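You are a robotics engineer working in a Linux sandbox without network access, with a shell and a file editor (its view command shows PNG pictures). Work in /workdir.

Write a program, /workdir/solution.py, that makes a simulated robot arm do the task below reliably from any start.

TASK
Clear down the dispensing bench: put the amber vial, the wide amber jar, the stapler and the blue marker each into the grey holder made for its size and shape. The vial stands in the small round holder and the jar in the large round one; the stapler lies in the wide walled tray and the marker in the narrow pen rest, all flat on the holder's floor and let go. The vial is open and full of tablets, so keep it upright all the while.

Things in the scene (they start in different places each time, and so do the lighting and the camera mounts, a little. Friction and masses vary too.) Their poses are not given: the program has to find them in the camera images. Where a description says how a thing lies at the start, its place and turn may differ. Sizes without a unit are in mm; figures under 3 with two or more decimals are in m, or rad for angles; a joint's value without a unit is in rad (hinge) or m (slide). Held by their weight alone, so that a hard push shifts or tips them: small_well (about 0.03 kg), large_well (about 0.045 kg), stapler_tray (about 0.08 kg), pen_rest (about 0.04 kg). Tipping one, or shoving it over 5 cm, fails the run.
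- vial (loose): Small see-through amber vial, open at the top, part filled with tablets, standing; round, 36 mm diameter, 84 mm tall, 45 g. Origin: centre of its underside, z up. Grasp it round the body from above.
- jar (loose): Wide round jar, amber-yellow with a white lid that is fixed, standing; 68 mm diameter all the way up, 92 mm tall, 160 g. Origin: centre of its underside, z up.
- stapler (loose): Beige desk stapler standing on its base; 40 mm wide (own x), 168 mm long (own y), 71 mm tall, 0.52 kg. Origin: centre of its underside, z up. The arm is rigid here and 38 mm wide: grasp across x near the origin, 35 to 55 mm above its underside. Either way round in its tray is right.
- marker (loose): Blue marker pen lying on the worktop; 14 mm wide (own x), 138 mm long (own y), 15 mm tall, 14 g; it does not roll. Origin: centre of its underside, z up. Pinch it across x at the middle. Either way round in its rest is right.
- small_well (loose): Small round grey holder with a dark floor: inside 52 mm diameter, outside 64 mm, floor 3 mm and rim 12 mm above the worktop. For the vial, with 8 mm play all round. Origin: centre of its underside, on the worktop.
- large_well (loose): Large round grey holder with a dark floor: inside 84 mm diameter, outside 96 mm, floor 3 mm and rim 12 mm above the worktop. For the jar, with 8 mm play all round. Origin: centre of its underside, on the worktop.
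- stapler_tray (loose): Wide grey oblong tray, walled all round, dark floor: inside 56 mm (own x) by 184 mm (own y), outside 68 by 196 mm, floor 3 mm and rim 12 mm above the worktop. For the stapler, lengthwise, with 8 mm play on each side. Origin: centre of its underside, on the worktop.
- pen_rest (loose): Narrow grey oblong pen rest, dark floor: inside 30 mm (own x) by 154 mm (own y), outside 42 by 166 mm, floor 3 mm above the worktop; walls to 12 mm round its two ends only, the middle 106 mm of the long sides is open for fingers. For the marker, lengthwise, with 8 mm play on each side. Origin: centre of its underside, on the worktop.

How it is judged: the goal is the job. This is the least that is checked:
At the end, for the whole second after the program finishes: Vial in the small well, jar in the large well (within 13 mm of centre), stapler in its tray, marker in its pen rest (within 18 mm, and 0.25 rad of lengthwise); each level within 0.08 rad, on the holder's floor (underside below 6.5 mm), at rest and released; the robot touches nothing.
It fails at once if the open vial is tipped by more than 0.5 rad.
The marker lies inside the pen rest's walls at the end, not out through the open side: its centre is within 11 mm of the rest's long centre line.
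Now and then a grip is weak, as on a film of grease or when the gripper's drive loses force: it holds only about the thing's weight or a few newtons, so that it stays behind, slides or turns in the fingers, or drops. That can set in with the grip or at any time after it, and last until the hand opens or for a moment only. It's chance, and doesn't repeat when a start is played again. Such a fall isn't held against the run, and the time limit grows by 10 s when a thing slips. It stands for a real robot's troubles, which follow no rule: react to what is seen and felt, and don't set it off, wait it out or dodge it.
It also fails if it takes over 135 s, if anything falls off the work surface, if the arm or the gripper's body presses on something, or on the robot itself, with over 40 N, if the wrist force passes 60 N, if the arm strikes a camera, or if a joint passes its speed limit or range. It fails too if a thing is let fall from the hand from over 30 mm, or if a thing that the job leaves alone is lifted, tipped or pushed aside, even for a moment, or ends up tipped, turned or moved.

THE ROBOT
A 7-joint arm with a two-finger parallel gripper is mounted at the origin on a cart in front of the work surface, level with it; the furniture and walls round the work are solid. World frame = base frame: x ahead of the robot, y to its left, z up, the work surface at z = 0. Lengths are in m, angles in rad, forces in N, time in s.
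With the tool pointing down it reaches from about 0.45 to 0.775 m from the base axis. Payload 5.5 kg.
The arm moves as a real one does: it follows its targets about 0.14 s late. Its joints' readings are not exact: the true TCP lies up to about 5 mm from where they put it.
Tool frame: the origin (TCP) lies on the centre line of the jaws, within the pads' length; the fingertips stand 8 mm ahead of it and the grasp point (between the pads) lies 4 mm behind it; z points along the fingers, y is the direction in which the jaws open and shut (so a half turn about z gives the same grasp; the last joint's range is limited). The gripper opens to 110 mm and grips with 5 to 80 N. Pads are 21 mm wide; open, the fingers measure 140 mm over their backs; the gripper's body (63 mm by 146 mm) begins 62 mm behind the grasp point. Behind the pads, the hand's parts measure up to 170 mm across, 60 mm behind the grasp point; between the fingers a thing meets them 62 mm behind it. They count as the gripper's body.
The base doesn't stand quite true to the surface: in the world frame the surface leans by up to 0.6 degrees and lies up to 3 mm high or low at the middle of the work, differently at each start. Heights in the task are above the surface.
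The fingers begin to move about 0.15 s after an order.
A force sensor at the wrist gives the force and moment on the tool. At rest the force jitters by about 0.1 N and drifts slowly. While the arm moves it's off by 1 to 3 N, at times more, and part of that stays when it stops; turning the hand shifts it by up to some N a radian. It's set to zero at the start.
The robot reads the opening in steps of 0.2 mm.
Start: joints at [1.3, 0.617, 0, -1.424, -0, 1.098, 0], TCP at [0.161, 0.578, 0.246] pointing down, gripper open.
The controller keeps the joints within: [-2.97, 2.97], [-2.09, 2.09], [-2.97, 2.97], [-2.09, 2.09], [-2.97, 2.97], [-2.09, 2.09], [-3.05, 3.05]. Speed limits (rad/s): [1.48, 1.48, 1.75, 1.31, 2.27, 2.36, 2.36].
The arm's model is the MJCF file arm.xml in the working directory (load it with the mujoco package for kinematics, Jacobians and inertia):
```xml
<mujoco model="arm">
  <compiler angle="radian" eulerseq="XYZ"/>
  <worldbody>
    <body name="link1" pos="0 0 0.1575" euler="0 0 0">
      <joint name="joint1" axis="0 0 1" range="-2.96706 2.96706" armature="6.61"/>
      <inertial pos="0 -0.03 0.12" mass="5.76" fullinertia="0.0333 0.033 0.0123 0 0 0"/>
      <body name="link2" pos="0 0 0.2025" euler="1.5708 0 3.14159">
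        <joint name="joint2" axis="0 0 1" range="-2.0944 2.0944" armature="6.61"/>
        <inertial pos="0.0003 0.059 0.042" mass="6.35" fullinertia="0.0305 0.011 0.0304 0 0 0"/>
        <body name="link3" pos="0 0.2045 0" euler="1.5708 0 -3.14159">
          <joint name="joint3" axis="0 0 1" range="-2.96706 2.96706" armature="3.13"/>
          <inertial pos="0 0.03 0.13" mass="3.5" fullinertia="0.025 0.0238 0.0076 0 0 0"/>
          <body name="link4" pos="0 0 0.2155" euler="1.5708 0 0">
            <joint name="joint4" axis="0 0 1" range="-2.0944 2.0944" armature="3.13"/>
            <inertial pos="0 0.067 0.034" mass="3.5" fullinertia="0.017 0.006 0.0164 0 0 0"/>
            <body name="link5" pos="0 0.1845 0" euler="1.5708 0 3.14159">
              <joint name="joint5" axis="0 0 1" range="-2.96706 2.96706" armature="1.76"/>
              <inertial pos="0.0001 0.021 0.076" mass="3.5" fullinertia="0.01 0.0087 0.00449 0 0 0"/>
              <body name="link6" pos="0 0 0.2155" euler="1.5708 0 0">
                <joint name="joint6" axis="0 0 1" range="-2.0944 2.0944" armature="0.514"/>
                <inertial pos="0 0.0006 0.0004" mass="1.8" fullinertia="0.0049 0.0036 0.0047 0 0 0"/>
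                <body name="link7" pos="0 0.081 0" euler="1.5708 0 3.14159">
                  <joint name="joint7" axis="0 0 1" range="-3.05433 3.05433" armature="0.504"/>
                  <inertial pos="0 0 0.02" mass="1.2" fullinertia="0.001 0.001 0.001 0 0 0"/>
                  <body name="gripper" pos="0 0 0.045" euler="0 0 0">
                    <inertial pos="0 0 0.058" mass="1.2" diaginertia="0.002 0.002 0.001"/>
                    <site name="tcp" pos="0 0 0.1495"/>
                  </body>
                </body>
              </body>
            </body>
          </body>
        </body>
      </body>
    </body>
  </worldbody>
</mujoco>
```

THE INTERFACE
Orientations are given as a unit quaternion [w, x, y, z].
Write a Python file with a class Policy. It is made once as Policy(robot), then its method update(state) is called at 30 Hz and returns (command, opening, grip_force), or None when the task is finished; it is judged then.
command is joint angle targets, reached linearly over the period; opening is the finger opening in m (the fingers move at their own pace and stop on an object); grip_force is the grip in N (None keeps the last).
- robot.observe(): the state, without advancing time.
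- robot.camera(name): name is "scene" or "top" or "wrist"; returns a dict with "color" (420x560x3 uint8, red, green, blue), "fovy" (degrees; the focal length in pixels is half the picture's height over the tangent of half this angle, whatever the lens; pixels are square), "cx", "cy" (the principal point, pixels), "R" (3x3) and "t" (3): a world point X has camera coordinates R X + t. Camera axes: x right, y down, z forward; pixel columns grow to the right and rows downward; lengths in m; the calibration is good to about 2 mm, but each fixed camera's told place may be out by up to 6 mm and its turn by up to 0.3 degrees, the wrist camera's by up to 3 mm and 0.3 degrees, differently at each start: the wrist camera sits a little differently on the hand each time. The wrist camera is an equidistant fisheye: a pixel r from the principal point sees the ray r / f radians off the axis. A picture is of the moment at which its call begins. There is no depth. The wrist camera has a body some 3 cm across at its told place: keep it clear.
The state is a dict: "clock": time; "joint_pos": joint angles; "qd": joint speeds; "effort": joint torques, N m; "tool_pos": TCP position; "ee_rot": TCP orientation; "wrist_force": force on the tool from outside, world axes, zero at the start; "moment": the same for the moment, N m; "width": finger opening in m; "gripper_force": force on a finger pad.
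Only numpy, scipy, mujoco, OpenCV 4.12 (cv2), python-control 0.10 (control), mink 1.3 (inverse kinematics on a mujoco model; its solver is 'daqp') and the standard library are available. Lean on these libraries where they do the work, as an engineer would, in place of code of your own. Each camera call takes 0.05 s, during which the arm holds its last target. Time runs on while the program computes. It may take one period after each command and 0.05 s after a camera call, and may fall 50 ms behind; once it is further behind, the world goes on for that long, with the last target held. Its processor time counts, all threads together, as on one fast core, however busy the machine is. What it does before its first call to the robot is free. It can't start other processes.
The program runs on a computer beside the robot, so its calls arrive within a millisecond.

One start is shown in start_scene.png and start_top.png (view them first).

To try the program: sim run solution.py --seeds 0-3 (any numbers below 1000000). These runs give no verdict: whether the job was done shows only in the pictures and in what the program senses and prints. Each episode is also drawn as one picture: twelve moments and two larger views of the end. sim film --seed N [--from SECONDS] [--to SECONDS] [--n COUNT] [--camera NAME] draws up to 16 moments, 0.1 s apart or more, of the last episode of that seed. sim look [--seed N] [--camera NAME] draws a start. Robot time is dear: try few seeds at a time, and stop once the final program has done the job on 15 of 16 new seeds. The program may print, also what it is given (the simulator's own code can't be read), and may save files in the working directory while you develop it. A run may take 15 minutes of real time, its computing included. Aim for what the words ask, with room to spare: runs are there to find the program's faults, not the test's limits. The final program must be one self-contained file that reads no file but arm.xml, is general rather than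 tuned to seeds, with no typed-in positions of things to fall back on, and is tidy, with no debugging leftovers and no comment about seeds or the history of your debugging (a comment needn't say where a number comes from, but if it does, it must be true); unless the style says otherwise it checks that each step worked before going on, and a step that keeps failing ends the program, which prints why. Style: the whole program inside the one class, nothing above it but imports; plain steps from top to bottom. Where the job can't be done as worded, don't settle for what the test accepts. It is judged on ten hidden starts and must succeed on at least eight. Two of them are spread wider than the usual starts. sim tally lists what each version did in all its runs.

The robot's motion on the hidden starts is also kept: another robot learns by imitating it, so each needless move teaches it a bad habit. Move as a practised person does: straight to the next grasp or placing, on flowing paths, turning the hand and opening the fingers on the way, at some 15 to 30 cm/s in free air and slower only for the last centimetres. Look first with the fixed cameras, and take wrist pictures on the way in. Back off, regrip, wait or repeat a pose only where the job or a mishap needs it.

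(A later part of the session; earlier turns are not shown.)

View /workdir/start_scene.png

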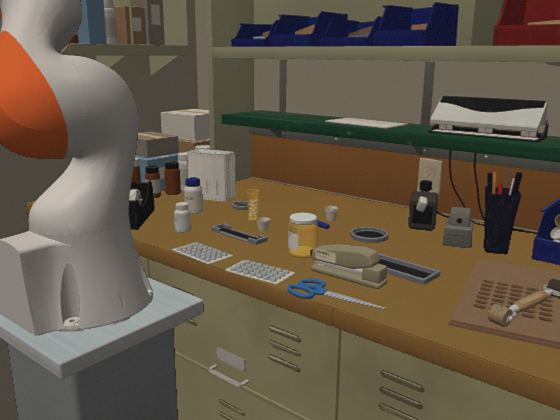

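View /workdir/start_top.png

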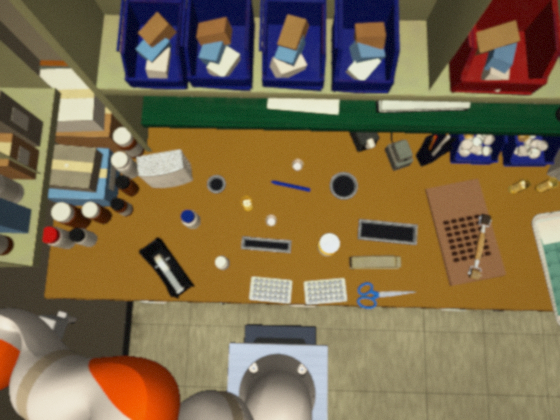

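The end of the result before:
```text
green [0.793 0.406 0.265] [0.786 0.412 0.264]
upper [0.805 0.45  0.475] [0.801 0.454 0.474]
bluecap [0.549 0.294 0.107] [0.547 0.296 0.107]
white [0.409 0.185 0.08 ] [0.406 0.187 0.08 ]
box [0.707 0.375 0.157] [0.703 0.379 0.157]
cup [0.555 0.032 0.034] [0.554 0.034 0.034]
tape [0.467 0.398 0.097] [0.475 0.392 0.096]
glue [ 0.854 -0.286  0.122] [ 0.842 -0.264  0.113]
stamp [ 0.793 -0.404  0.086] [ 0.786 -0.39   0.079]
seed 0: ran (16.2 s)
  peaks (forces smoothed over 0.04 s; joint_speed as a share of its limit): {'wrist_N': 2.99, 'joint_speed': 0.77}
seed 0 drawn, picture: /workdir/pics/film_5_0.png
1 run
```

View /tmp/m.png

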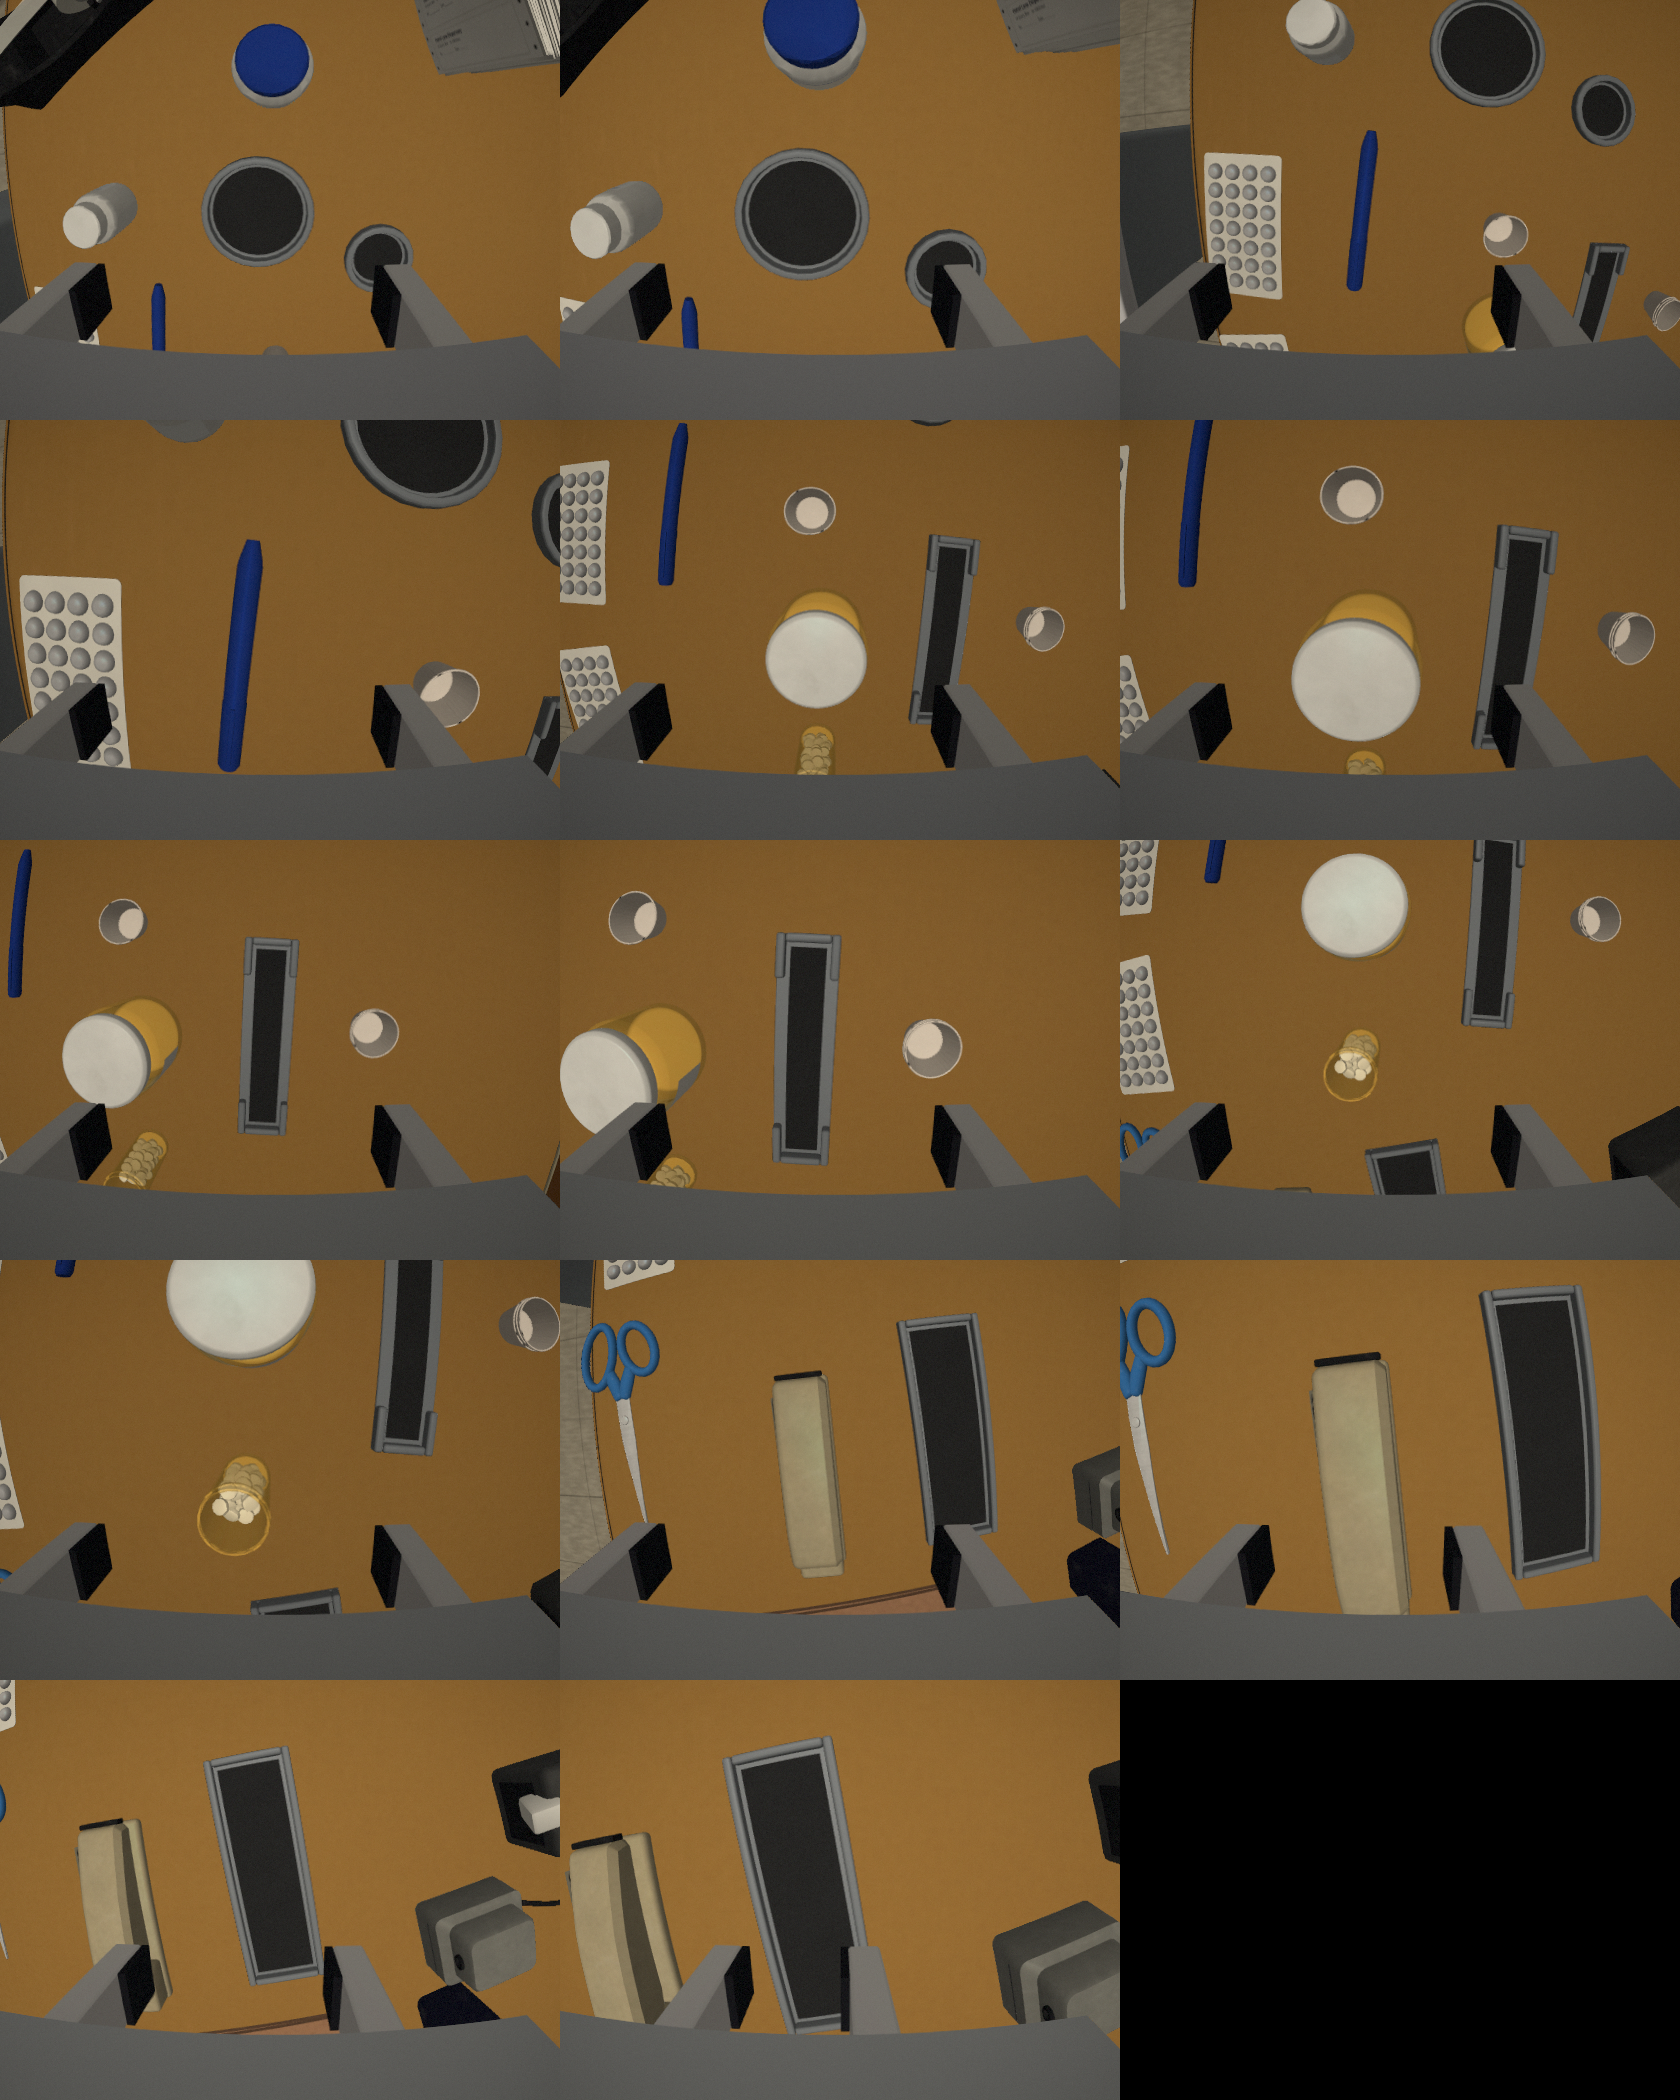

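```bash
cd /workdir; python -c "import matplotlib" ; cat > dev/a.py <<'E'
import cv2,numpy as np,pickle,glob
np.set_printoptions(precision=4,suppress=True,linewidth=160)
L,log=pickle.load(open('dev/p1.pkl','rb'))
for st,c in log[40:135:2]: print('%.3f'%st['clock'],c[:3],st['tool_pos'],st['wrist_force'].round(2),st['moment'].round(3))
from scipy.spatial.transform import Rotation as Ro
for n,st,c in L[:4]:
    R=Ro.from_quat(st['ee_rot'],scalar_first=True).as_matrix(); print(R.T@(-c['R'].T@c['t']-st['tool_pos']), (c['R']@R).ravel())
print([(round(s['clock'],2),round(s['width'],4)) for s,c in log[365:400]])
I=[cv2.resize(pickle.load(open(f,'rb'))['wrist']['color'][240:370,:,::-1],None,fx=3,fy=3,interpolation=cv2.INTER_NEAREST) for f in sorted(glob.glob('dev/d0/*'))]
cv2.imwrite('/tmp/m.png',(255*(np.vstack(I)/255)**.6).astype('u1'))
E
python dev/a.py
```

View /tmp/m.png

```text
1.333 [0.3813 0.366  0.2261] [0.3494 0.3974 0.229 ] [-2.04  0.46 -0.52] [ 0.004  0.023 -0.008]
1.400 [0.3934 0.3543 0.225 ] [0.3629 0.3844 0.2277] [-0.52  1.59 -0.75] [0.004 0.025 0.004]
1.467 [0.4048 0.3435 0.224 ] [0.3759 0.3718 0.2266] [-0.31 -0.23 -0.47] [-0.005  0.01  -0.001]
1.533 [0.4151 0.3335 0.2231] [0.3883 0.3599 0.2255] [-1.25  0.66 -0.63] [-0.011  0.015  0.014]
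1.600 [0.4244 0.3246 0.2223] [0.3998 0.3487 0.2245] [-0.43  0.84  0.34] [-0.013  0.006  0.008]
1.667 [0.4324 0.3169 0.2215] [0.4105 0.3384 0.2235] [ 0.37 -1.12  0.08] [-0.009  0.008 -0.008]
1.733 [0.4391 0.3105 0.221 ] [0.4201 0.3291 0.2227] [ 0.4   0.4  -0.15] [-0.022 -0.002 -0.005]
1.800 [0.4443 0.3055 0.2205] [0.4285 0.3209 0.2219] [-1.04  0.12 -0.38] [-0.031  0.002 -0.009]
1.867 [0.4479 0.302  0.2202] [0.4357 0.314  0.2213] [ 0.26 -0.77 -0.03] [-0.021 -0.009  0.005]
1.933 [0.4498 0.3002 0.22  ] [0.4414 0.3084 0.2208] [ 0.64 -0.48  0.22] [-0.04  -0.005 -0.005]
2.000 [0.4505 0.2993 0.2198] [0.4456 0.3043 0.2204] [-0.13 -0.88  0.06] [-0.032 -0.008  0.006]
2.067 [0.4546 0.2943 0.2185] [0.4482 0.3018 0.2201] [-0.56 -0.53 -0.32] [-0.003  0.016 -0.   ]
2.133 [0.4618 0.2851 0.2161] [0.4503 0.2995 0.2197] [-2.34  1.47  0.65] [ 0.095  0.1   -0.007]
2.200 [0.4715 0.273  0.2128] [0.454  0.295  0.2186] [-3.47  1.56  0.59] [0.122 0.133 0.005]
2.267 [0.4829 0.2587 0.209 ] [0.4602 0.2874 0.2166] [-2.53  2.37  1.11] [ 0.12   0.141 -0.002]
2.333 [0.495  0.2435 0.205 ] [0.4688 0.2768 0.2138] [-1.68  3.04  0.51] [ 0.101  0.108 -0.003]
2.400 [0.5071 0.2283 0.201 ] [0.4792 0.2639 0.2104] [-1.66  0.78 -0.68] [ 0.068  0.074 -0.002]
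2.467 [0.5185 0.214  0.1972] [0.4907 0.2497 0.2066] [-1.31  0.95  0.16] [0.029 0.056 0.001]
2.533 [0.5282 0.2019 0.1939] [0.5024 0.235  0.2027] [-3.52 -0.42  0.26] [ 0.004  0.023 -0.001]
2.600 [0.5354 0.1927 0.1915] [0.5136 0.2208 0.1989] [-0.95 -1.64 -0.36] [-0.03   0.004 -0.004]
2.667 [0.5395 0.1877 0.1902] [0.5235 0.2082 0.1956] [ 0.04 -1.09 -0.73] [-0.066 -0.018 -0.004]
2.733 [0.54   0.187  0.1896] [0.5313 0.1982 0.193 ] [ 1.15 -0.88 -1.97] [-0.112 -0.047  0.006]
2.850 [0.54   0.187  0.1863] [0.5381 0.1893 0.1906] [-0.13 -1.53  0.22] [-0.077 -0.007  0.01 ]
2.917 [0.54   0.187  0.1806] [0.5393 0.1879 0.1894] [-0.22 -0.2   0.67] [-0.018  0.013 -0.001]
2.983 [0.54   0.187  0.1732] [0.5398 0.1874 0.1867] [-0.88 -0.49  1.35] [ 0.013  0.028 -0.006]
3.050 [0.54  0.187 0.165] [0.54   0.1872 0.1819] [-1.09 -0.54  1.63] [0.008 0.035 0.001]
3.117 [0.54   0.187  0.1568] [0.5401 0.1871 0.1755] [-0.56  0.13  0.19] [0.012 0.034 0.002]
3.183 [0.54   0.187  0.1494] [0.5401 0.1871 0.168 ] [-1.16 -0.31 -0.29] [ 0.015  0.043 -0.002]
3.250 [0.54   0.187  0.1437] [0.5401 0.187  0.1602] [-0.89 -0.18  0.13] [ 0.009  0.042 -0.   ]
3.317 [0.54   0.187  0.1404] [0.54   0.187  0.1529] [-0.3 -1.2 -0.9] [ 0.014  0.041 -0.007]
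3.383 [0.54  0.187 0.14 ] [0.54   0.187  0.1469] [-1.24 -0.05 -1.64] [0.021 0.036 0.003]
3.450 [0.54  0.187 0.14 ] [0.5399 0.187  0.143 ] [-1.32  0.12 -0.81] [ 0.016  0.045 -0.005]
3.517 [0.54  0.187 0.14 ] [0.5399 0.187  0.1412] [-1.03  0.4  -0.88] [0.018 0.043 0.013]
3.583 [0.54  0.187 0.14 ] [0.5399 0.187  0.1405] [-1.1   0.05 -0.19] [0.015 0.048 0.008]
3.650 [0.54  0.187 0.14 ] [0.54   0.187  0.1402] [-1.21  0.21 -0.19] [0.018 0.046 0.   ]
3.767 [0.5382 0.1847 0.1408] [0.54  0.187 0.14 ] [-1.03  0.25 -0.12] [ 0.016  0.042 -0.004]
3.833 [0.5333 0.1783 0.1432] [0.5397 0.1867 0.1401] [-0.11  0.98 -0.24] [ 0.089 -0.017  0.001]
3.900 [0.5258 0.1685 0.1468] [0.5379 0.1845 0.1409] [ 0.47  1.43 -1.41] [ 0.126 -0.03  -0.003]
3.967 [0.5163 0.1561 0.1513] [0.534  0.1793 0.1428] [ 0.04  1.86 -1.13] [ 0.131 -0.046  0.001]
4.033 [0.5054 0.1418 0.1565] [0.5277 0.1709 0.1459] [-0.65  2.04  0.07] [ 0.119 -0.027 -0.001]
4.100 [0.4935 0.1264 0.1621] [0.5193 0.1598 0.15  ] [ 0.35  0.61 -0.48] [ 0.089 -0.021 -0.006]
4.167 [0.4815 0.1106 0.1679] [0.5094 0.1465 0.1549] [-0.54 -1.   -0.34] [0.065 0.003 0.002]
4.233 [0.4696 0.0952 0.1735] [0.4984 0.1319 0.1602] [-0.82 -0.65  0.49] [ 0.032  0.018 -0.003]
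4.300 [0.4587 0.0809 0.1787] [0.4868 0.1166 0.1658] [-0.63 -0.41  0.83] [0.013 0.038 0.001]
4.367 [0.4492 0.0685 0.1832] [0.4752 0.1014 0.1714] [-2.41  0.24 -0.58] [-0.007  0.065 -0.002]
4.433 [0.4417 0.0587 0.1868] [0.4642 0.0871 0.1766] [-2.63 -0.57  0.13] [-0.023  0.078 -0.006]
4.500 [0.4368 0.0523 0.1892] [0.4544 0.0743 0.1813] [-1.81 -0.9  -0.4 ] [-0.067  0.092  0.002]
4.567 [0.435 0.05  0.19 ] [0.4463 0.0639 0.185 ] [-1.57 -1.11 -0.19] [-0.096  0.121 -0.005]
[-0.0654 -0.0182 -0.1292] [ 0.0001 -1.     -0.0004  0.9663  0.0002 -0.2573  0.2573 -0.0004  0.9663]
[-0.0654 -0.0182 -0.1292] [ 0.0001 -1.     -0.0004  0.9663  0.0002 -0.2573  0.2573 -0.0004  0.9663]
[-0.0654 -0.0182 -0.1292] [ 0.0001 -1.     -0.0004  0.9663  0.0002 -0.2573  0.2573 -0.0004  0.9663]
[-0.0654 -0.0182 -0.1292] [ 0.0001 -1.     -0.0004  0.9663  0.0002 -0.2573  0.2573 -0.0004  0.9663]
[(12.72, 0.0701), (12.75, 0.07), (12.78, 0.07), (12.82, 0.07), (12.85, 0.07), (12.88, 0.07), (12.92, 0.07), (12.95, 0.07), (12.98, 0.07), (13.02, 0.07), (13.05, 0.07), (13.08, 0.07), (13.12, 0.07), (13.2, 0.07), (13.23, 0.07), (13.27, 0.07), (13.3, 0.07), (13.33, 0.07), (13.37, 0.07), (13.4, 0.07), (13.43, 0.07), (13.47, 0.07), (13.5, 0.07), (13.53, 0.07), (13.57, 0.07), (13.6, 0.07), (13.63, 0.07), (13.67, 0.07), (13.7, 0.07), (13.73, 0.07), (13.77, 0.07), (13.8, 0.07), (13.83, 0.07), (13.87, 0.07), (13.9, 0.07)]
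```

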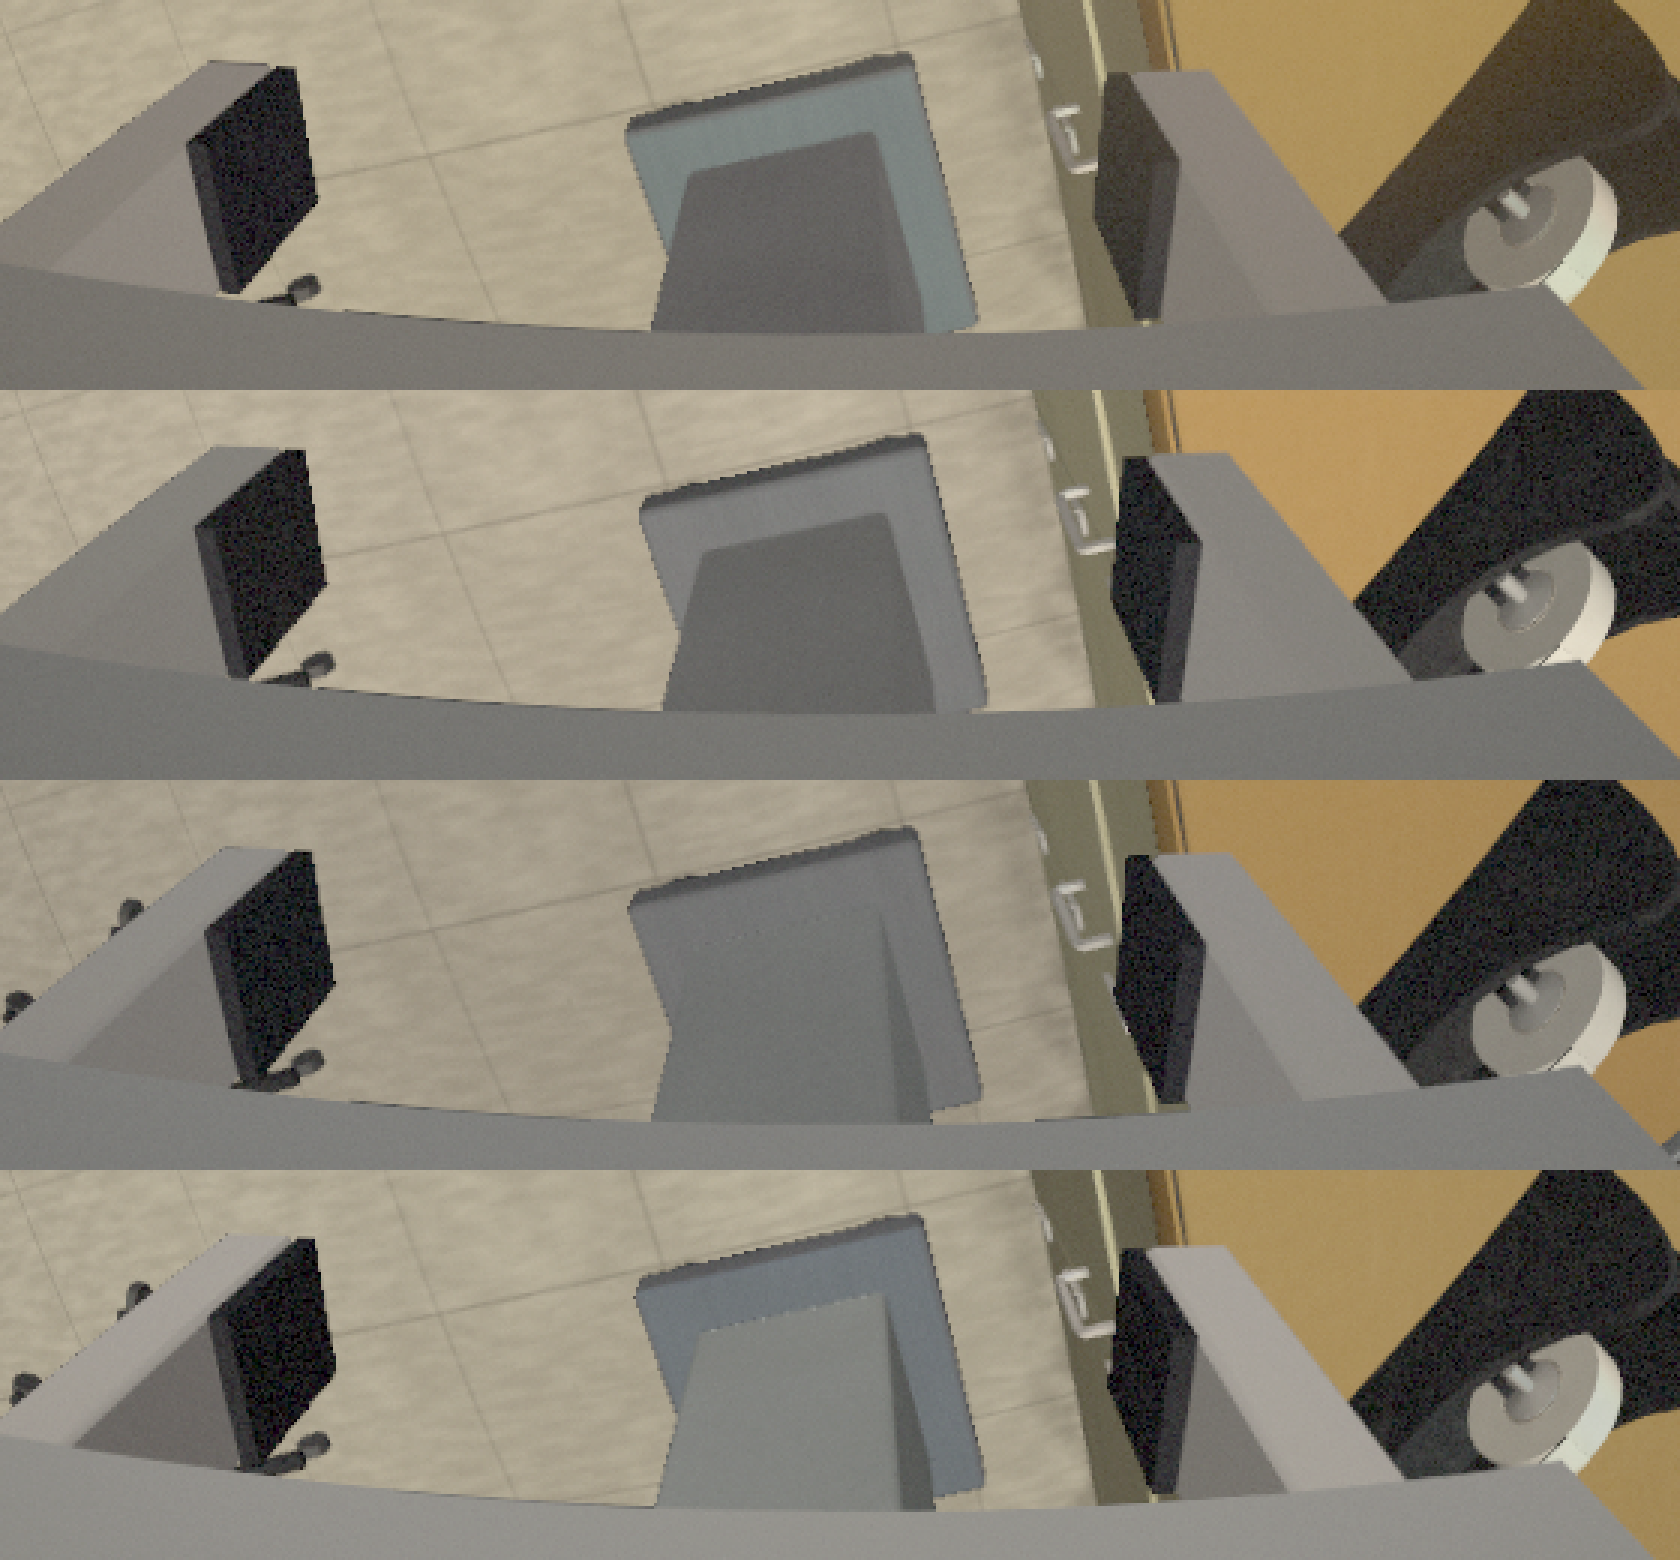

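```bash
cd /workdir; cat > dev/a.py <<'E'
import cv2,numpy as np,pickle,glob
from scipy.optimize import least_squares
from scipy.spatial.transform import Rotation as Ro
np.set_printoptions(precision=4,suppress=True,linewidth=160)
def proj(c,P,fish):
    X=P@np.array(c['R']).T+c['t']; f=210/np.tan(np.radians(c['fovy'])/2)
    r=np.hypot(X[...,0],X[...,1]);k=np.arctan2(r,X[...,2])/r if fish else 1/X[...,2]
    return f*X[...,:2]*k[...,None]+[c['cx'],c['cy']]
d=pickle.load(open('dev/d0/0.01731.pkl','rb'));st=d['st'];R=Ro.from_quat(st['ee_rot'],scalar_first=True).as_matrix()
uv=np.array([(312,72),(335,205),(267,296),(243,296),(205,150),(293,70),(1127,76),(1114,212),(1160,324),(1183,324),(1206,163),(1153,75)])/3+[-.5,239.5]
def f(p):
    w=.1105/2;b,t=p[3:5];h=.0105
    P=np.array([(x,s*y,z) for s in(1,-1) for x,y,z in[(-h,w,.008),(h,w,.008),(h,w,b),(h,w+t,b),(-h,w+t,b),(-h,w+t,.008)]])+p[:3]
    return (proj(d['wrist'],P@R.T+st['tool_pos'],1)-uv).ravel()
r=least_squares(f,[0,0,0,-.016,.003],x_scale=.001);print(r.x,r.fun)
L,log=pickle.load(open('dev/p1.pkl','rb'))
# stapler points triangulated from wrist views (index, px)
def ray(c,u,v):
    f=210/np.tan(np.radians(c['fovy'])/2);a=np.array([u-c['cx'],v-c['cy']])/f;t=np.linalg.norm(a)
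    return -c['R'].T@c['t'],c['R'].T@np.r_[a/t*np.sin(t),np.cos(t)]
def tri(obs):
    A=0;b=0
    for i,u,v in obs:
        o,dd=ray(L[i][2],u-560*(i%3),v-420*(i//3));M=np.eye(3)-np.outer(dd,dd);A=A+M;b=b+M@o
    return np.linalg.solve(A,b)
print(tri([(10,774,1376),(11,1314,1361),(12,79,1824),(13,571,1843)]),tri([(10,821,1371),(11,1380,1352),(12,122,1818),(13,621,1834)]))
print(tri([(10,843,1575),(12,172,1997)]))
a=.14;u=np.array([-np.sin(a),np.cos(a),0]);n=np.array([np.cos(a),np.sin(a),0])
Y,Z=np.meshgrid(np.arange(.11,-.11,-.0002),np.arange(.09,-.02,-.0002))
P=np.array([.487,-.383,0])-.02*n+Y[...,None]*u+Z[...,None]*[0,0,1]
o=cv2.remap(d['scene']['color'][...,::-1].copy(),proj(d['scene'],P,0).astype('f4'),None,cv2.INTER_CUBIC)
o[::50]//=2;o[:,::50]//=2
w=np.hstack([cv2.resize(L[i][2]['color'][y:y+275,x:x+137,::-1],(275,550),interpolation=cv2.INTER_CUBIC) for i,x,y in[(10,180,70),(11,170,80),(12,55,100),(13,0,100)]])
cv2.imwrite('/tmp/m.png',np.vstack([o,w]))
E
python dev/a.py
```

View /tmp/m.png

```text
[ 0.0018 -0.0002 -0.     -0.018   0.0032] [ 0.6779 -0.6688  0.7943 -0.3033 -1.6394  0.7169 -0.5908 -0.1261  0.4143 -0.8169  0.4947 -0.2754  0.2848  0.5132  0.0082  1.8407 -0.3628 -0.6152  0.3833
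 -1.1672  0.3828  0.4808 -0.7254  0.6718]
[ 0.4636 -0.3091  0.0444] [ 0.4968 -0.3062  0.0349]
[ 0.5126 -0.4827  0.0012]
```

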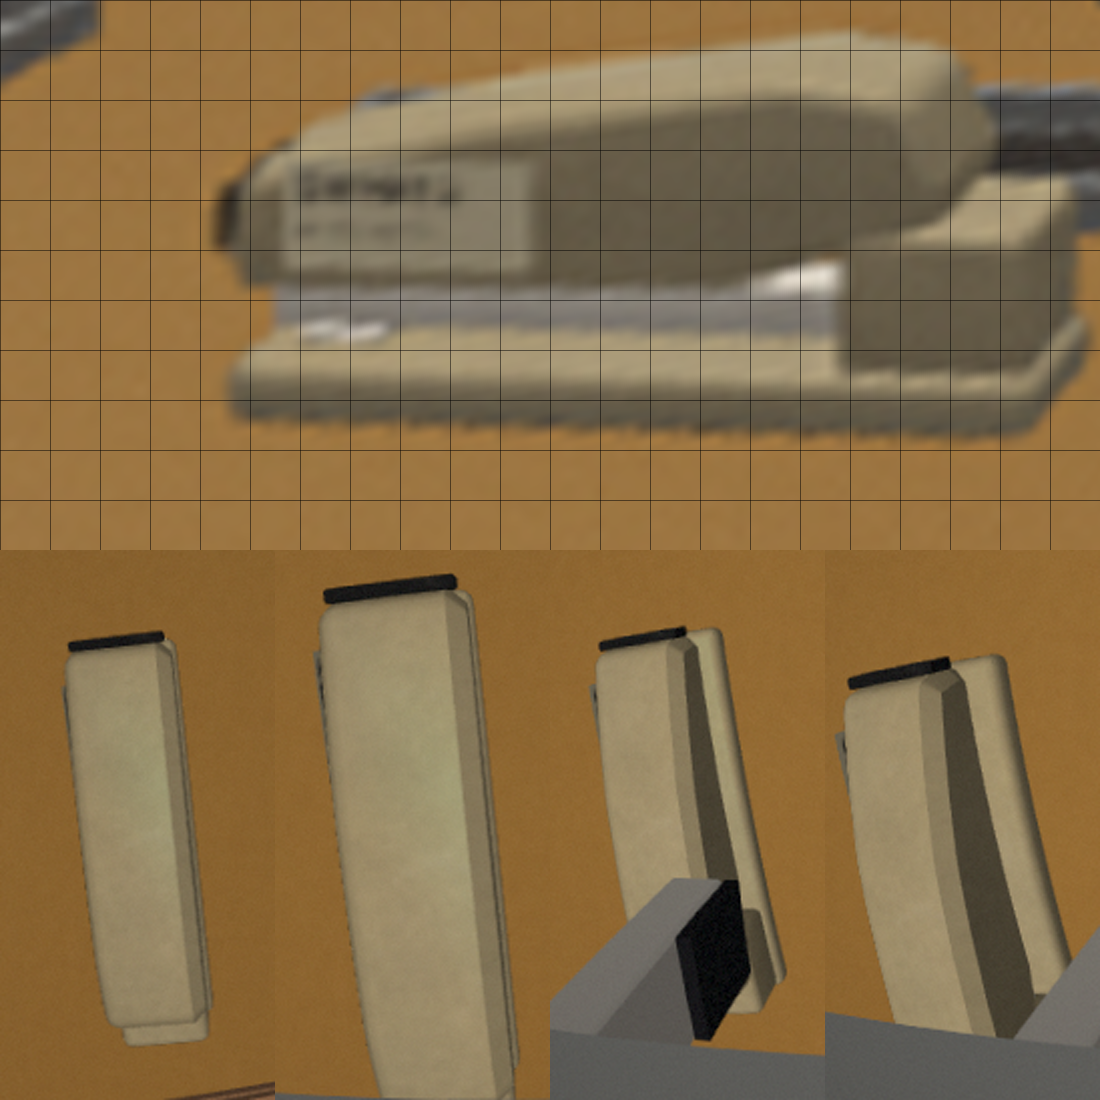

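```bash
cd /workdir; cat > dev/head.py <<'E'
import itertools

import cv2
import mink
import mujoco
import numpy as np
from scipy.spatial.transform import Rotation


class Policy:
    """Puts the vial, the jar, the stapler and the marker into their holders.

    The fixed cameras give rough places and a height map of the clutter. Wrist
    pictures taken on the way refine them, and the force sensor ends each placing.
    A pose is (x, y, z, yaw, pitch) with its own z up. Own x runs along a long
    thing, and along the pads' width for the hand, so a grasp has the thing's yaw.
    """

    DT = 1 / 30
    SPEED, LIFT_SPEED, CREEP, TURN_SPEED = 0.27, 0.20, 0.018, 1.1
    TRIES = 4
    FLOOR, RIM = 0.003, 0.012                 # of the holders
    TIP, PALM = 0.008, 0.064                  # fingertips below, hand's body above the TCP
    NEAREST, FARTHEST = 0.44, 0.80            # from the base axis
    SHELF_X = 0.78                            # shelves overhang the bench beyond this
    CELL, CORNER, CELLS = 0.003, (0.30, -0.60), (180, 384)    # the map of the bench

    HOLDER = {"vial": "small_well", "jar": "large_well",
              "stapler": "stapler_tray", "marker": "pen_rest"}
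    ROUND = ("vial", "jar", "small_well", "large_well")
    # length, width, height
    SIZE = {"vial": (0.036, 0.036, 0.084), "jar": (0.068, 0.068, 0.092),
            "stapler": (0.168, 0.040, 0.071), "marker": (0.138, 0.014, 0.015),
            "small_well": (0.064, 0.064, 0.012), "large_well": (0.096, 0.096, 0.012),
            "stapler_tray": (0.196, 0.068, 0.012), "pen_rest": (0.166, 0.042, 0.012)}
    # length, width and height of the patch of colour that each shows from above
    PATCH = {"small_well": (0.046, 0.046, 0.004), "large_well": (0.078, 0.078, 0.004),
             "stapler_tray": (0.178, 0.050, 0.004), "pen_rest": (0.148, 0.025, 0.004),
             "marker": (0.136, 0.014, 0.008), "jar": (0.065, 0.065, 0.090),
             "stapler": (0.164, 0.042, 0.045), "vial": (0.028, 0.028, 0.045)}
    # TCP height above the underside, grip force
    GRASP = {"vial": (0.050, 15), "jar": (0.055, 25), "stapler": (0.043, 50), "marker": (0.0115, 12)}

E
cat > dev/vision.py <<'E'
    # ---------------------------------------------------------------- geometry

    @staticmethod
    def rotation(pose):
        return Rotation.from_euler("ZY", pose[3:5]).as_matrix()

    def to_world(self, pose, points):
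        return points @ self.rotation(pose).T + pose[:3]

    @staticmethod
    def box(xs, ys, zs):
        return np.array(list(itertools.product(xs, ys, zs)), float)

    def slab(self, name, heights, inset=0.0):
        """Points round a thing's plan shape at the given heights, in its own frame."""
        a, b = np.array(self.SIZE[name][:2]) / 2 - inset
        if name not in self.ROUND:
            return self.box((-a, a), (-b, b), heights)
        turn = np.arange(36) * np.pi / 18
        return np.vstack([np.c_[a * np.cos(turn), a * np.sin(turn), np.full(36, z)] for z in heights])

    def body(self, name):
        return self.slab(name, (0, self.SIZE[name][2]))

    def make_shapes(self):
        """Convex models of the parts whose outlines show clearly in wrist pictures."""
        def mirrored(rows):
            return np.array([(x, s * y, z) for x, y, z in rows for s in (-1, 1)]) / 1000

        shapes = {name: np.vstack([self.slab(name, (0, 0.009)), self.slab(name, (0.011,), 0.001)])
                  for name in self.HOLDER.values()}
        shapes["pen_rest"] = mirrored([(x, y, z) for x in (-83, 83) for y, z in ((21, 0), (21, 3), (18, 10))])
        shapes["vial"] = self.slab("vial", (0.083,), 0.0005)
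        shapes["jar"] = self.slab("jar", (0.091,), 0.002)
        shapes["marker"] = mirrored([(x, y, z) for x in (-68.5, 68.5)
                                     for y, z in ((5, 3), (7, 7), (5, 11))])
        shapes["stapler"] = mirrored([(81, 19.5, 2), (81, 19.5, 9), (-84, 19.5, 2), (-84, 19.5, 9),
                                      (-83, 17, 39), (80, 15, 50), (75, 19, 50), (0, 19, 61),
                                      (-45, 19, 61), (20, 14, 68), (-30, 14, 71), (-55, 14, 68)])
        return shapes

    def picture(self, name):
        cam = dict(self.robot.camera(name), name=name)
        cam["R"], cam["t"] = np.array(cam["R"]), np.array(cam["t"])
        cam["f"] = cam["color"].shape[0] / 2 / np.tan(np.radians(cam["fovy"]) / 2)
        return cam

    @staticmethod
    def project(cam, points):
        p = points @ cam["R"].T + cam["t"]
        if cam["name"] == "wrist":
            radius = np.hypot(p[..., 0], p[..., 1]) + 1e-9
            scale = np.arctan2(radius, p[..., 2]) / radius
        else:
            scale = 1 / p[..., 2]
        return cam["f"] * p[..., :2] * scale[..., None] + (cam["cx"], cam["cy"])

    @staticmethod
    def sample(image, pixels):
        return cv2.remap(image, pixels.astype(np.float32), None, cv2.INTER_LINEAR,
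                         borderMode=cv2.BORDER_REPLICATE)

    def plan_view(self, cam, image, height):
        """The image as it falls on the map's cells at the given height."""
        return self.sample(image, self.project(cam, self.cells + (0, 0, height)))

    def outline(self, cam, pose, shape, count=96):
        """Own-frame points evenly spaced along a convex shape's outline as the camera sees it."""
        p = self.to_world(pose, shape) @ cam["R"].T + cam["t"]
        hull = cv2.convexHull((p[:, :2] / p[:, 2:]).astype(np.float32), returnPoints=False).ravel()
        loop = shape[np.r_[hull, hull[0]]]
        steps = np.linalg.norm(np.diff(self.project(cam, self.to_world(pose, loop)), axis=0), axis=1)
        run = np.r_[0, np.cumsum(steps)]
        at = np.arange(count) * run[-1] / count
        return np.stack([np.interp(at, run, axis) for axis in loop.T], 1)

    def cover(self, cam, solids, margin):
        """Mask of the pixels that the (pose, shape) solids cover, grown by margin pixels."""
        mask = np.zeros(cam["color"].shape[:2], np.uint8)
        for pose, shape in solids:
            loop = self.project(cam, self.to_world(pose, self.outline(cam, pose, shape)))
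            loop = [loop.round().astype(np.int32)]
            cv2.fillPoly(mask, loop, 1)
            cv2.polylines(mask, loop, True, 1, 2 * margin)
        return mask

    # ------------------------------------------------------------------ seeing

    @staticmethod
    def against_bench(view):
        """Each cell's colour less the bare bench's near it, as a share of the bench's red."""
        view = view.astype(np.float32)
        red, green, blue = cv2.split(view)
        orange = (blue < 0.55 * red) & (green < 0.9 * red) & (red > 50)
        usual = np.median(view[orange][::7], axis=0)
        bare = (orange & (np.abs(view - usual).max(2) < 0.2 * usual[0])).astype(np.float32)
        bench = ((cv2.blur(view * bare[..., None], (51, 51)) + 0.01 * usual)
                 / (cv2.blur(bare, (51, 51))[..., None] + 0.01))
        return (view - bench) / bench[..., :1]

    def likeness(self, name, change):
        """How much each cell's colour is that of the named thing's patch, up to 1."""
        red, green, blue = cv2.split(change)
        inky = np.clip((blue - red - 0.75) / 0.25, 0, 1) * (red < -0.35) * (blue > 0.15)
        dark = np.clip((-red - 0.35) / 0.25, 0, 1) * (1 - inky)
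        pale = np.clip((blue - 0.08) / 0.2, 0, 1) * (1 - inky) * (1 - dark)
        if name == "marker":
            return inky
        if name == "jar":
            return np.clip((blue - 0.35) / 0.4, 0, 1) * (red > 0)
        if name == "stapler":
            return pale * (red > -0.15) - dark
        if name == "vial":
            return np.clip((red + green - 0.75 * blue) / 0.4, -1, 1) * (blue > 0.06)
        return dark - 0.3 * pale

    def find(self, name, cam, ignore):
        """Search the whole bench for a thing's patch of colour. Returns its pose and a score."""
        length, width, height = self.PATCH[name]
        pixels = self.project(cam, self.cells + (0, 0, height))
        like = self.likeness(name, self.against_bench(self.sample(cam["color"], pixels)))
        like = (like * (self.sample(ignore, pixels) == 0)).astype(np.float32)
        reachable = np.hypot(self.cells[..., 0], self.cells[..., 1]) < self.FARTHEST
        half = int(np.hypot(length, width) / 2 / self.CELL) + 6
        x, y = np.mgrid[-half:half + 1, -half:half + 1] * self.CELL

        def best_at(yaw):
            along, across = x * np.cos(yaw) + y * np.sin(yaw), y * np.cos(yaw) - x * np.sin(yaw)
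            beyond = (np.hypot(x, y) - length / 2 if name in self.ROUND else
                      np.maximum(abs(along) - length / 2, abs(across) - width / 2))
            inside = np.clip(0.5 - beyond / self.CELL, 0, 1)
            around = np.clip(0.5 - (beyond - 0.009) / self.CELL, 0, 1) - inside
            # The vial's amber wall surrounds its tablets, where a white cup has a grey one.
            weight = 0.5 if name == "vial" else -1
            score = cv2.filter2D(like, -1, inside / inside.sum() + weight * around / around.sum())
            _, top, _, (col, row) = cv2.minMaxLoc(score * reachable)
            return top, yaw, row, col

        best = best_at(0.0)
        if name not in self.ROUND:
            best = max(best_at(yaw) for yaw in np.radians(np.arange(-180, 0, 9)))
            best = max(best_at(best[1] + turn) for turn in np.radians((-4, -2, 0, 2, 4)))
        score, yaw, row, col = best
        return np.r_[self.cells[row, col], yaw, 0], score

    def clutter_heights(self, top, scene):
        """Height map of all else on the bench: a column ends where a camera sees bare bench through it."""
        known = self.cover(top, [(self.pose[name], self.body(name)) for name in self.SIZE], 3)
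        masks = []
        for cam, ignore, grow in ((top, known, 3), (scene, 0, 7)):
            color = cv2.blur(cam["color"], (2, 2)).astype(np.float32) + 5
            tint = color / color.sum(2, keepdims=True)
            usual = np.median(self.plan_view(cam, tint, 0)[::4, ::4].reshape(-1, 3), axis=0)
            mask = ((np.abs(tint - usual).sum(2) > 0.16) & (ignore == 0)).astype(np.uint8)
            mask = cv2.morphologyEx(mask, cv2.MORPH_OPEN, np.ones((3, 3)))
            masks.append(cv2.dilate(mask, np.ones((grow, grow))))
        solid = np.ones(self.CELLS, np.uint8)
        heights = np.zeros(self.CELLS, np.float32)
        for level in np.arange(0.01, 0.165, 0.01):
            solid &= self.plan_view(top, masks[0], level) & self.plan_view(scene, masks[1], level)
            heights[solid > 0] = level
            solid = cv2.dilate(solid, np.ones((3, 3)))
        return heights

    @staticmethod
    def contrast(name, cam):
        """A wrist picture as one channel in which the named part stands about 1 above its surroundings."""
        red, green, blue = cv2.split(cv2.log(cv2.GaussianBlur(cam["color"], (3, 3), 0.7).astype(np.float32) + 8))
        if name == "pads":
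            return -1.5 * green
        if name == "vial":
            return 6 * green
        if name == "jar":
            return 1.3 * blue
        cool = blue - red
        grey = float(np.median(cool[-30::3, 100:-100:3]))        # the gripper's own body
        if name == "marker":
            return np.clip(cool - grey + 0.5, 0, 1.2)
        if name == "stapler":
            bench = float(np.percentile(cool[:250:5, ::5], 25))
            greyness = (cool - bench) / (grey - bench)
            beige = np.clip(np.minimum(greyness - 0.15, 0.95 - greyness) / 0.25, 0, 1)
            return cv2.morphologyEx(beige, cv2.MORPH_OPEN, np.ones((3, 3)))
        return 1.3 * np.minimum(cool - grey, 0)

    def fit(self, name, cam, parts, pose, spread, hidden):
        """Fit the parts' outlines to a picture, from a prior pose with covariance `spread`.

        Returns the pose, its covariance, the share of the outline in view and
        the share of that which lies on an edge.
        """
        image = self.contrast(name, cam)
        unusable = hidden.copy()
        cv2.rectangle(unusable, (0, 0), (image.shape[1] - 1, image.shape[0] - 1), 1, 8)

        def edges(at):
            loops = [self.outline(cam, at, part) for part in parts]
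            pixels = [self.project(cam, self.to_world(at, loop)) for loop in loops]
            along = np.vstack([np.roll(p, -1, 0) - np.roll(p, 1, 0) for p in pixels])
            outward = along[:, ::-1] * (1, -1) / np.linalg.norm(along, axis=1, keepdims=True)
            points, pixels = np.vstack(loops), np.vstack(pixels)
            moved = [self.project(cam, self.to_world(at + d, points)) for d in np.eye(5) * 1e-4]
            return pixels, outward, (np.stack(moved, 2) - pixels[..., None]) / 1e-4

        def strength(pixels, outward):
            gap = (3.0 if name == "vial" else 1.5) * outward
            inner, outer = self.sample(image, pixels - gap), self.sample(image, pixels + gap)
            if name == "vial":                                   # a thin bright line
                middle = self.sample(image, pixels)
                step = np.minimum(middle - outer, middle - inner)
            else:
                step = inner - outer
            return np.maximum(step, 0) * (self.sample(unusable, pixels) == 0)

        # Try many poses drawn from the prior, then settle the best one by least squares.
        pixels, outward, slope = edges(pose)
        draws = self.draws @ np.linalg.cholesky(spread).T
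        trial = pixels[::2] + (draws @ slope[::2].reshape(-1, 5).T).reshape(len(draws), -1, 2)
        score = np.minimum(strength(trial, outward[::2]), 0.7).mean(1)
        found = pose + draws[np.argmax(score - 0.002 * (self.draws ** 2).sum(1))]
        prior = np.linalg.inv(spread)
        for reach in (8, 5, 3, 3):
            pixels, outward, slope = edges(found)
            offsets = np.arange(-reach, reach + 0.1, 0.5)[:, None]
            profile = strength(pixels + offsets[..., None] * outward, outward)
            peak = offsets[np.argmax(profile * (1 - 0.4 * abs(offsets) / reach), 0), 0]
            crest = profile ** 2 * (abs(offsets - peak) <= 1.5) + 1e-9
            miss = (crest * offsets).sum(0) / crest.sum(0)
            strong = profile.max(0) > 0.3
            weight = strong / (1 + (2.5 * miss / reach) ** 2) ** 2 / 2.0 ** 2
            rows = np.einsum("ni,nij->nj", outward, slope)
            information = prior + rows.T @ (rows * weight[:, None])
            found = found + np.linalg.solve(information, rows.T @ (weight * miss) + prior @ (pose - found))
        in_view = self.sample(unusable, pixels[None])[0] == 0
        support = (in_view & strong & (abs(miss) < 2)).sum() / max(in_view.sum(), 1)
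        return found, np.linalg.inv(information), in_view.mean(), support
E
cat > dev/t1.py <<'E'
import pickle,glob,time,sys
exec(open('dev/head.py').read()+open('dev/vision.py').read())
P=Policy();i,j=np.mgrid[:P.CELLS[0],:P.CELLS[1]];P.cells=np.stack([P.CORNER[0]+i*P.CELL,P.CORNER[1]+j*P.CELL,0.*i],-1)
class R:
    def camera(s,n): return s.d[n]
P.robot=R();P.robot.d=pickle.load(open('dev/d0/0.01731.pkl','rb'))
cv2.setNumThreads(1)
if __name__=='__main__':
  out=[];S=[]
  for s in range(10,110):
    cam=P.picture('top');im=cv2.imread(f'dev/looks/{s}.png');cam['color']=im[...,::-1].copy()
    P.pose={};sc=[];t=time.process_time();s2=[]
    for n in P.PATCH:
        ig=P.cover(cam,[(P.pose[k],P.body(k)) for k in P.pose if n=='vial'],2)
        P.pose[n],c=P.find(n,cam,ig);sc.append(c)
        s2.append(P.find(n,cam,ig|P.cover(cam,[(P.pose[n],P.body(n))],2))[1])
    S.append((sc,s2))
    for k,n in enumerate(P.PATCH):
        cv2.putText(im,'slTRMJSV'[k],tuple(P.project(cam,P.pose[n][:3]).astype(int)+[3,-3]),0,.45,(0,255,0))
    out.append(im[135:290,150:450])
  S=np.array(S);np.set_printoptions(precision=2,suppress=True)
  print(time.process_time()-t,list(P.PATCH));print(S[:,0].min(0),S[:,1].max(0),(S[:,0]-S[:,1]).min(0),(S[:,0]-S[:,1]).argmin(0)+10,sep='\n')
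  o=np.argsort((S[:,0]-S[:,1]).min(1))[:30];print(o+10)
  cv2.imwrite('/tmp/m.png',np.vstack([np.hstack([out[k] for k in o[i:i+5]]) for i in range(0,30,5)]))
E
export OMP_NUM_THREADS=1 OPENBLAS_NUM_THREADS=1; python dev/t1.py
```

View /tmp/m.png

```text
1.1457116910000025 ['small_well', 'large_well', 'stapler_tray', 'pen_rest', 'marker', 'jar', 'stapler', 'vial']
[0.86 0.93 0.71 0.72 0.31 0.84 0.85 0.75]
[0.78 0.6  0.59 0.75 0.42 0.44 0.89 1.25]
[0.09 0.46 0.17 0.08 0.05 0.43 0.01 0.  ]
[59 76 71 63 20 51 66 75]
[ 75  86  88  66  14  43  42  62  55  58  44  28  12  80  99 107  89  20
  79  40  83  31 109 102  50  21  38 106  81  70]
```

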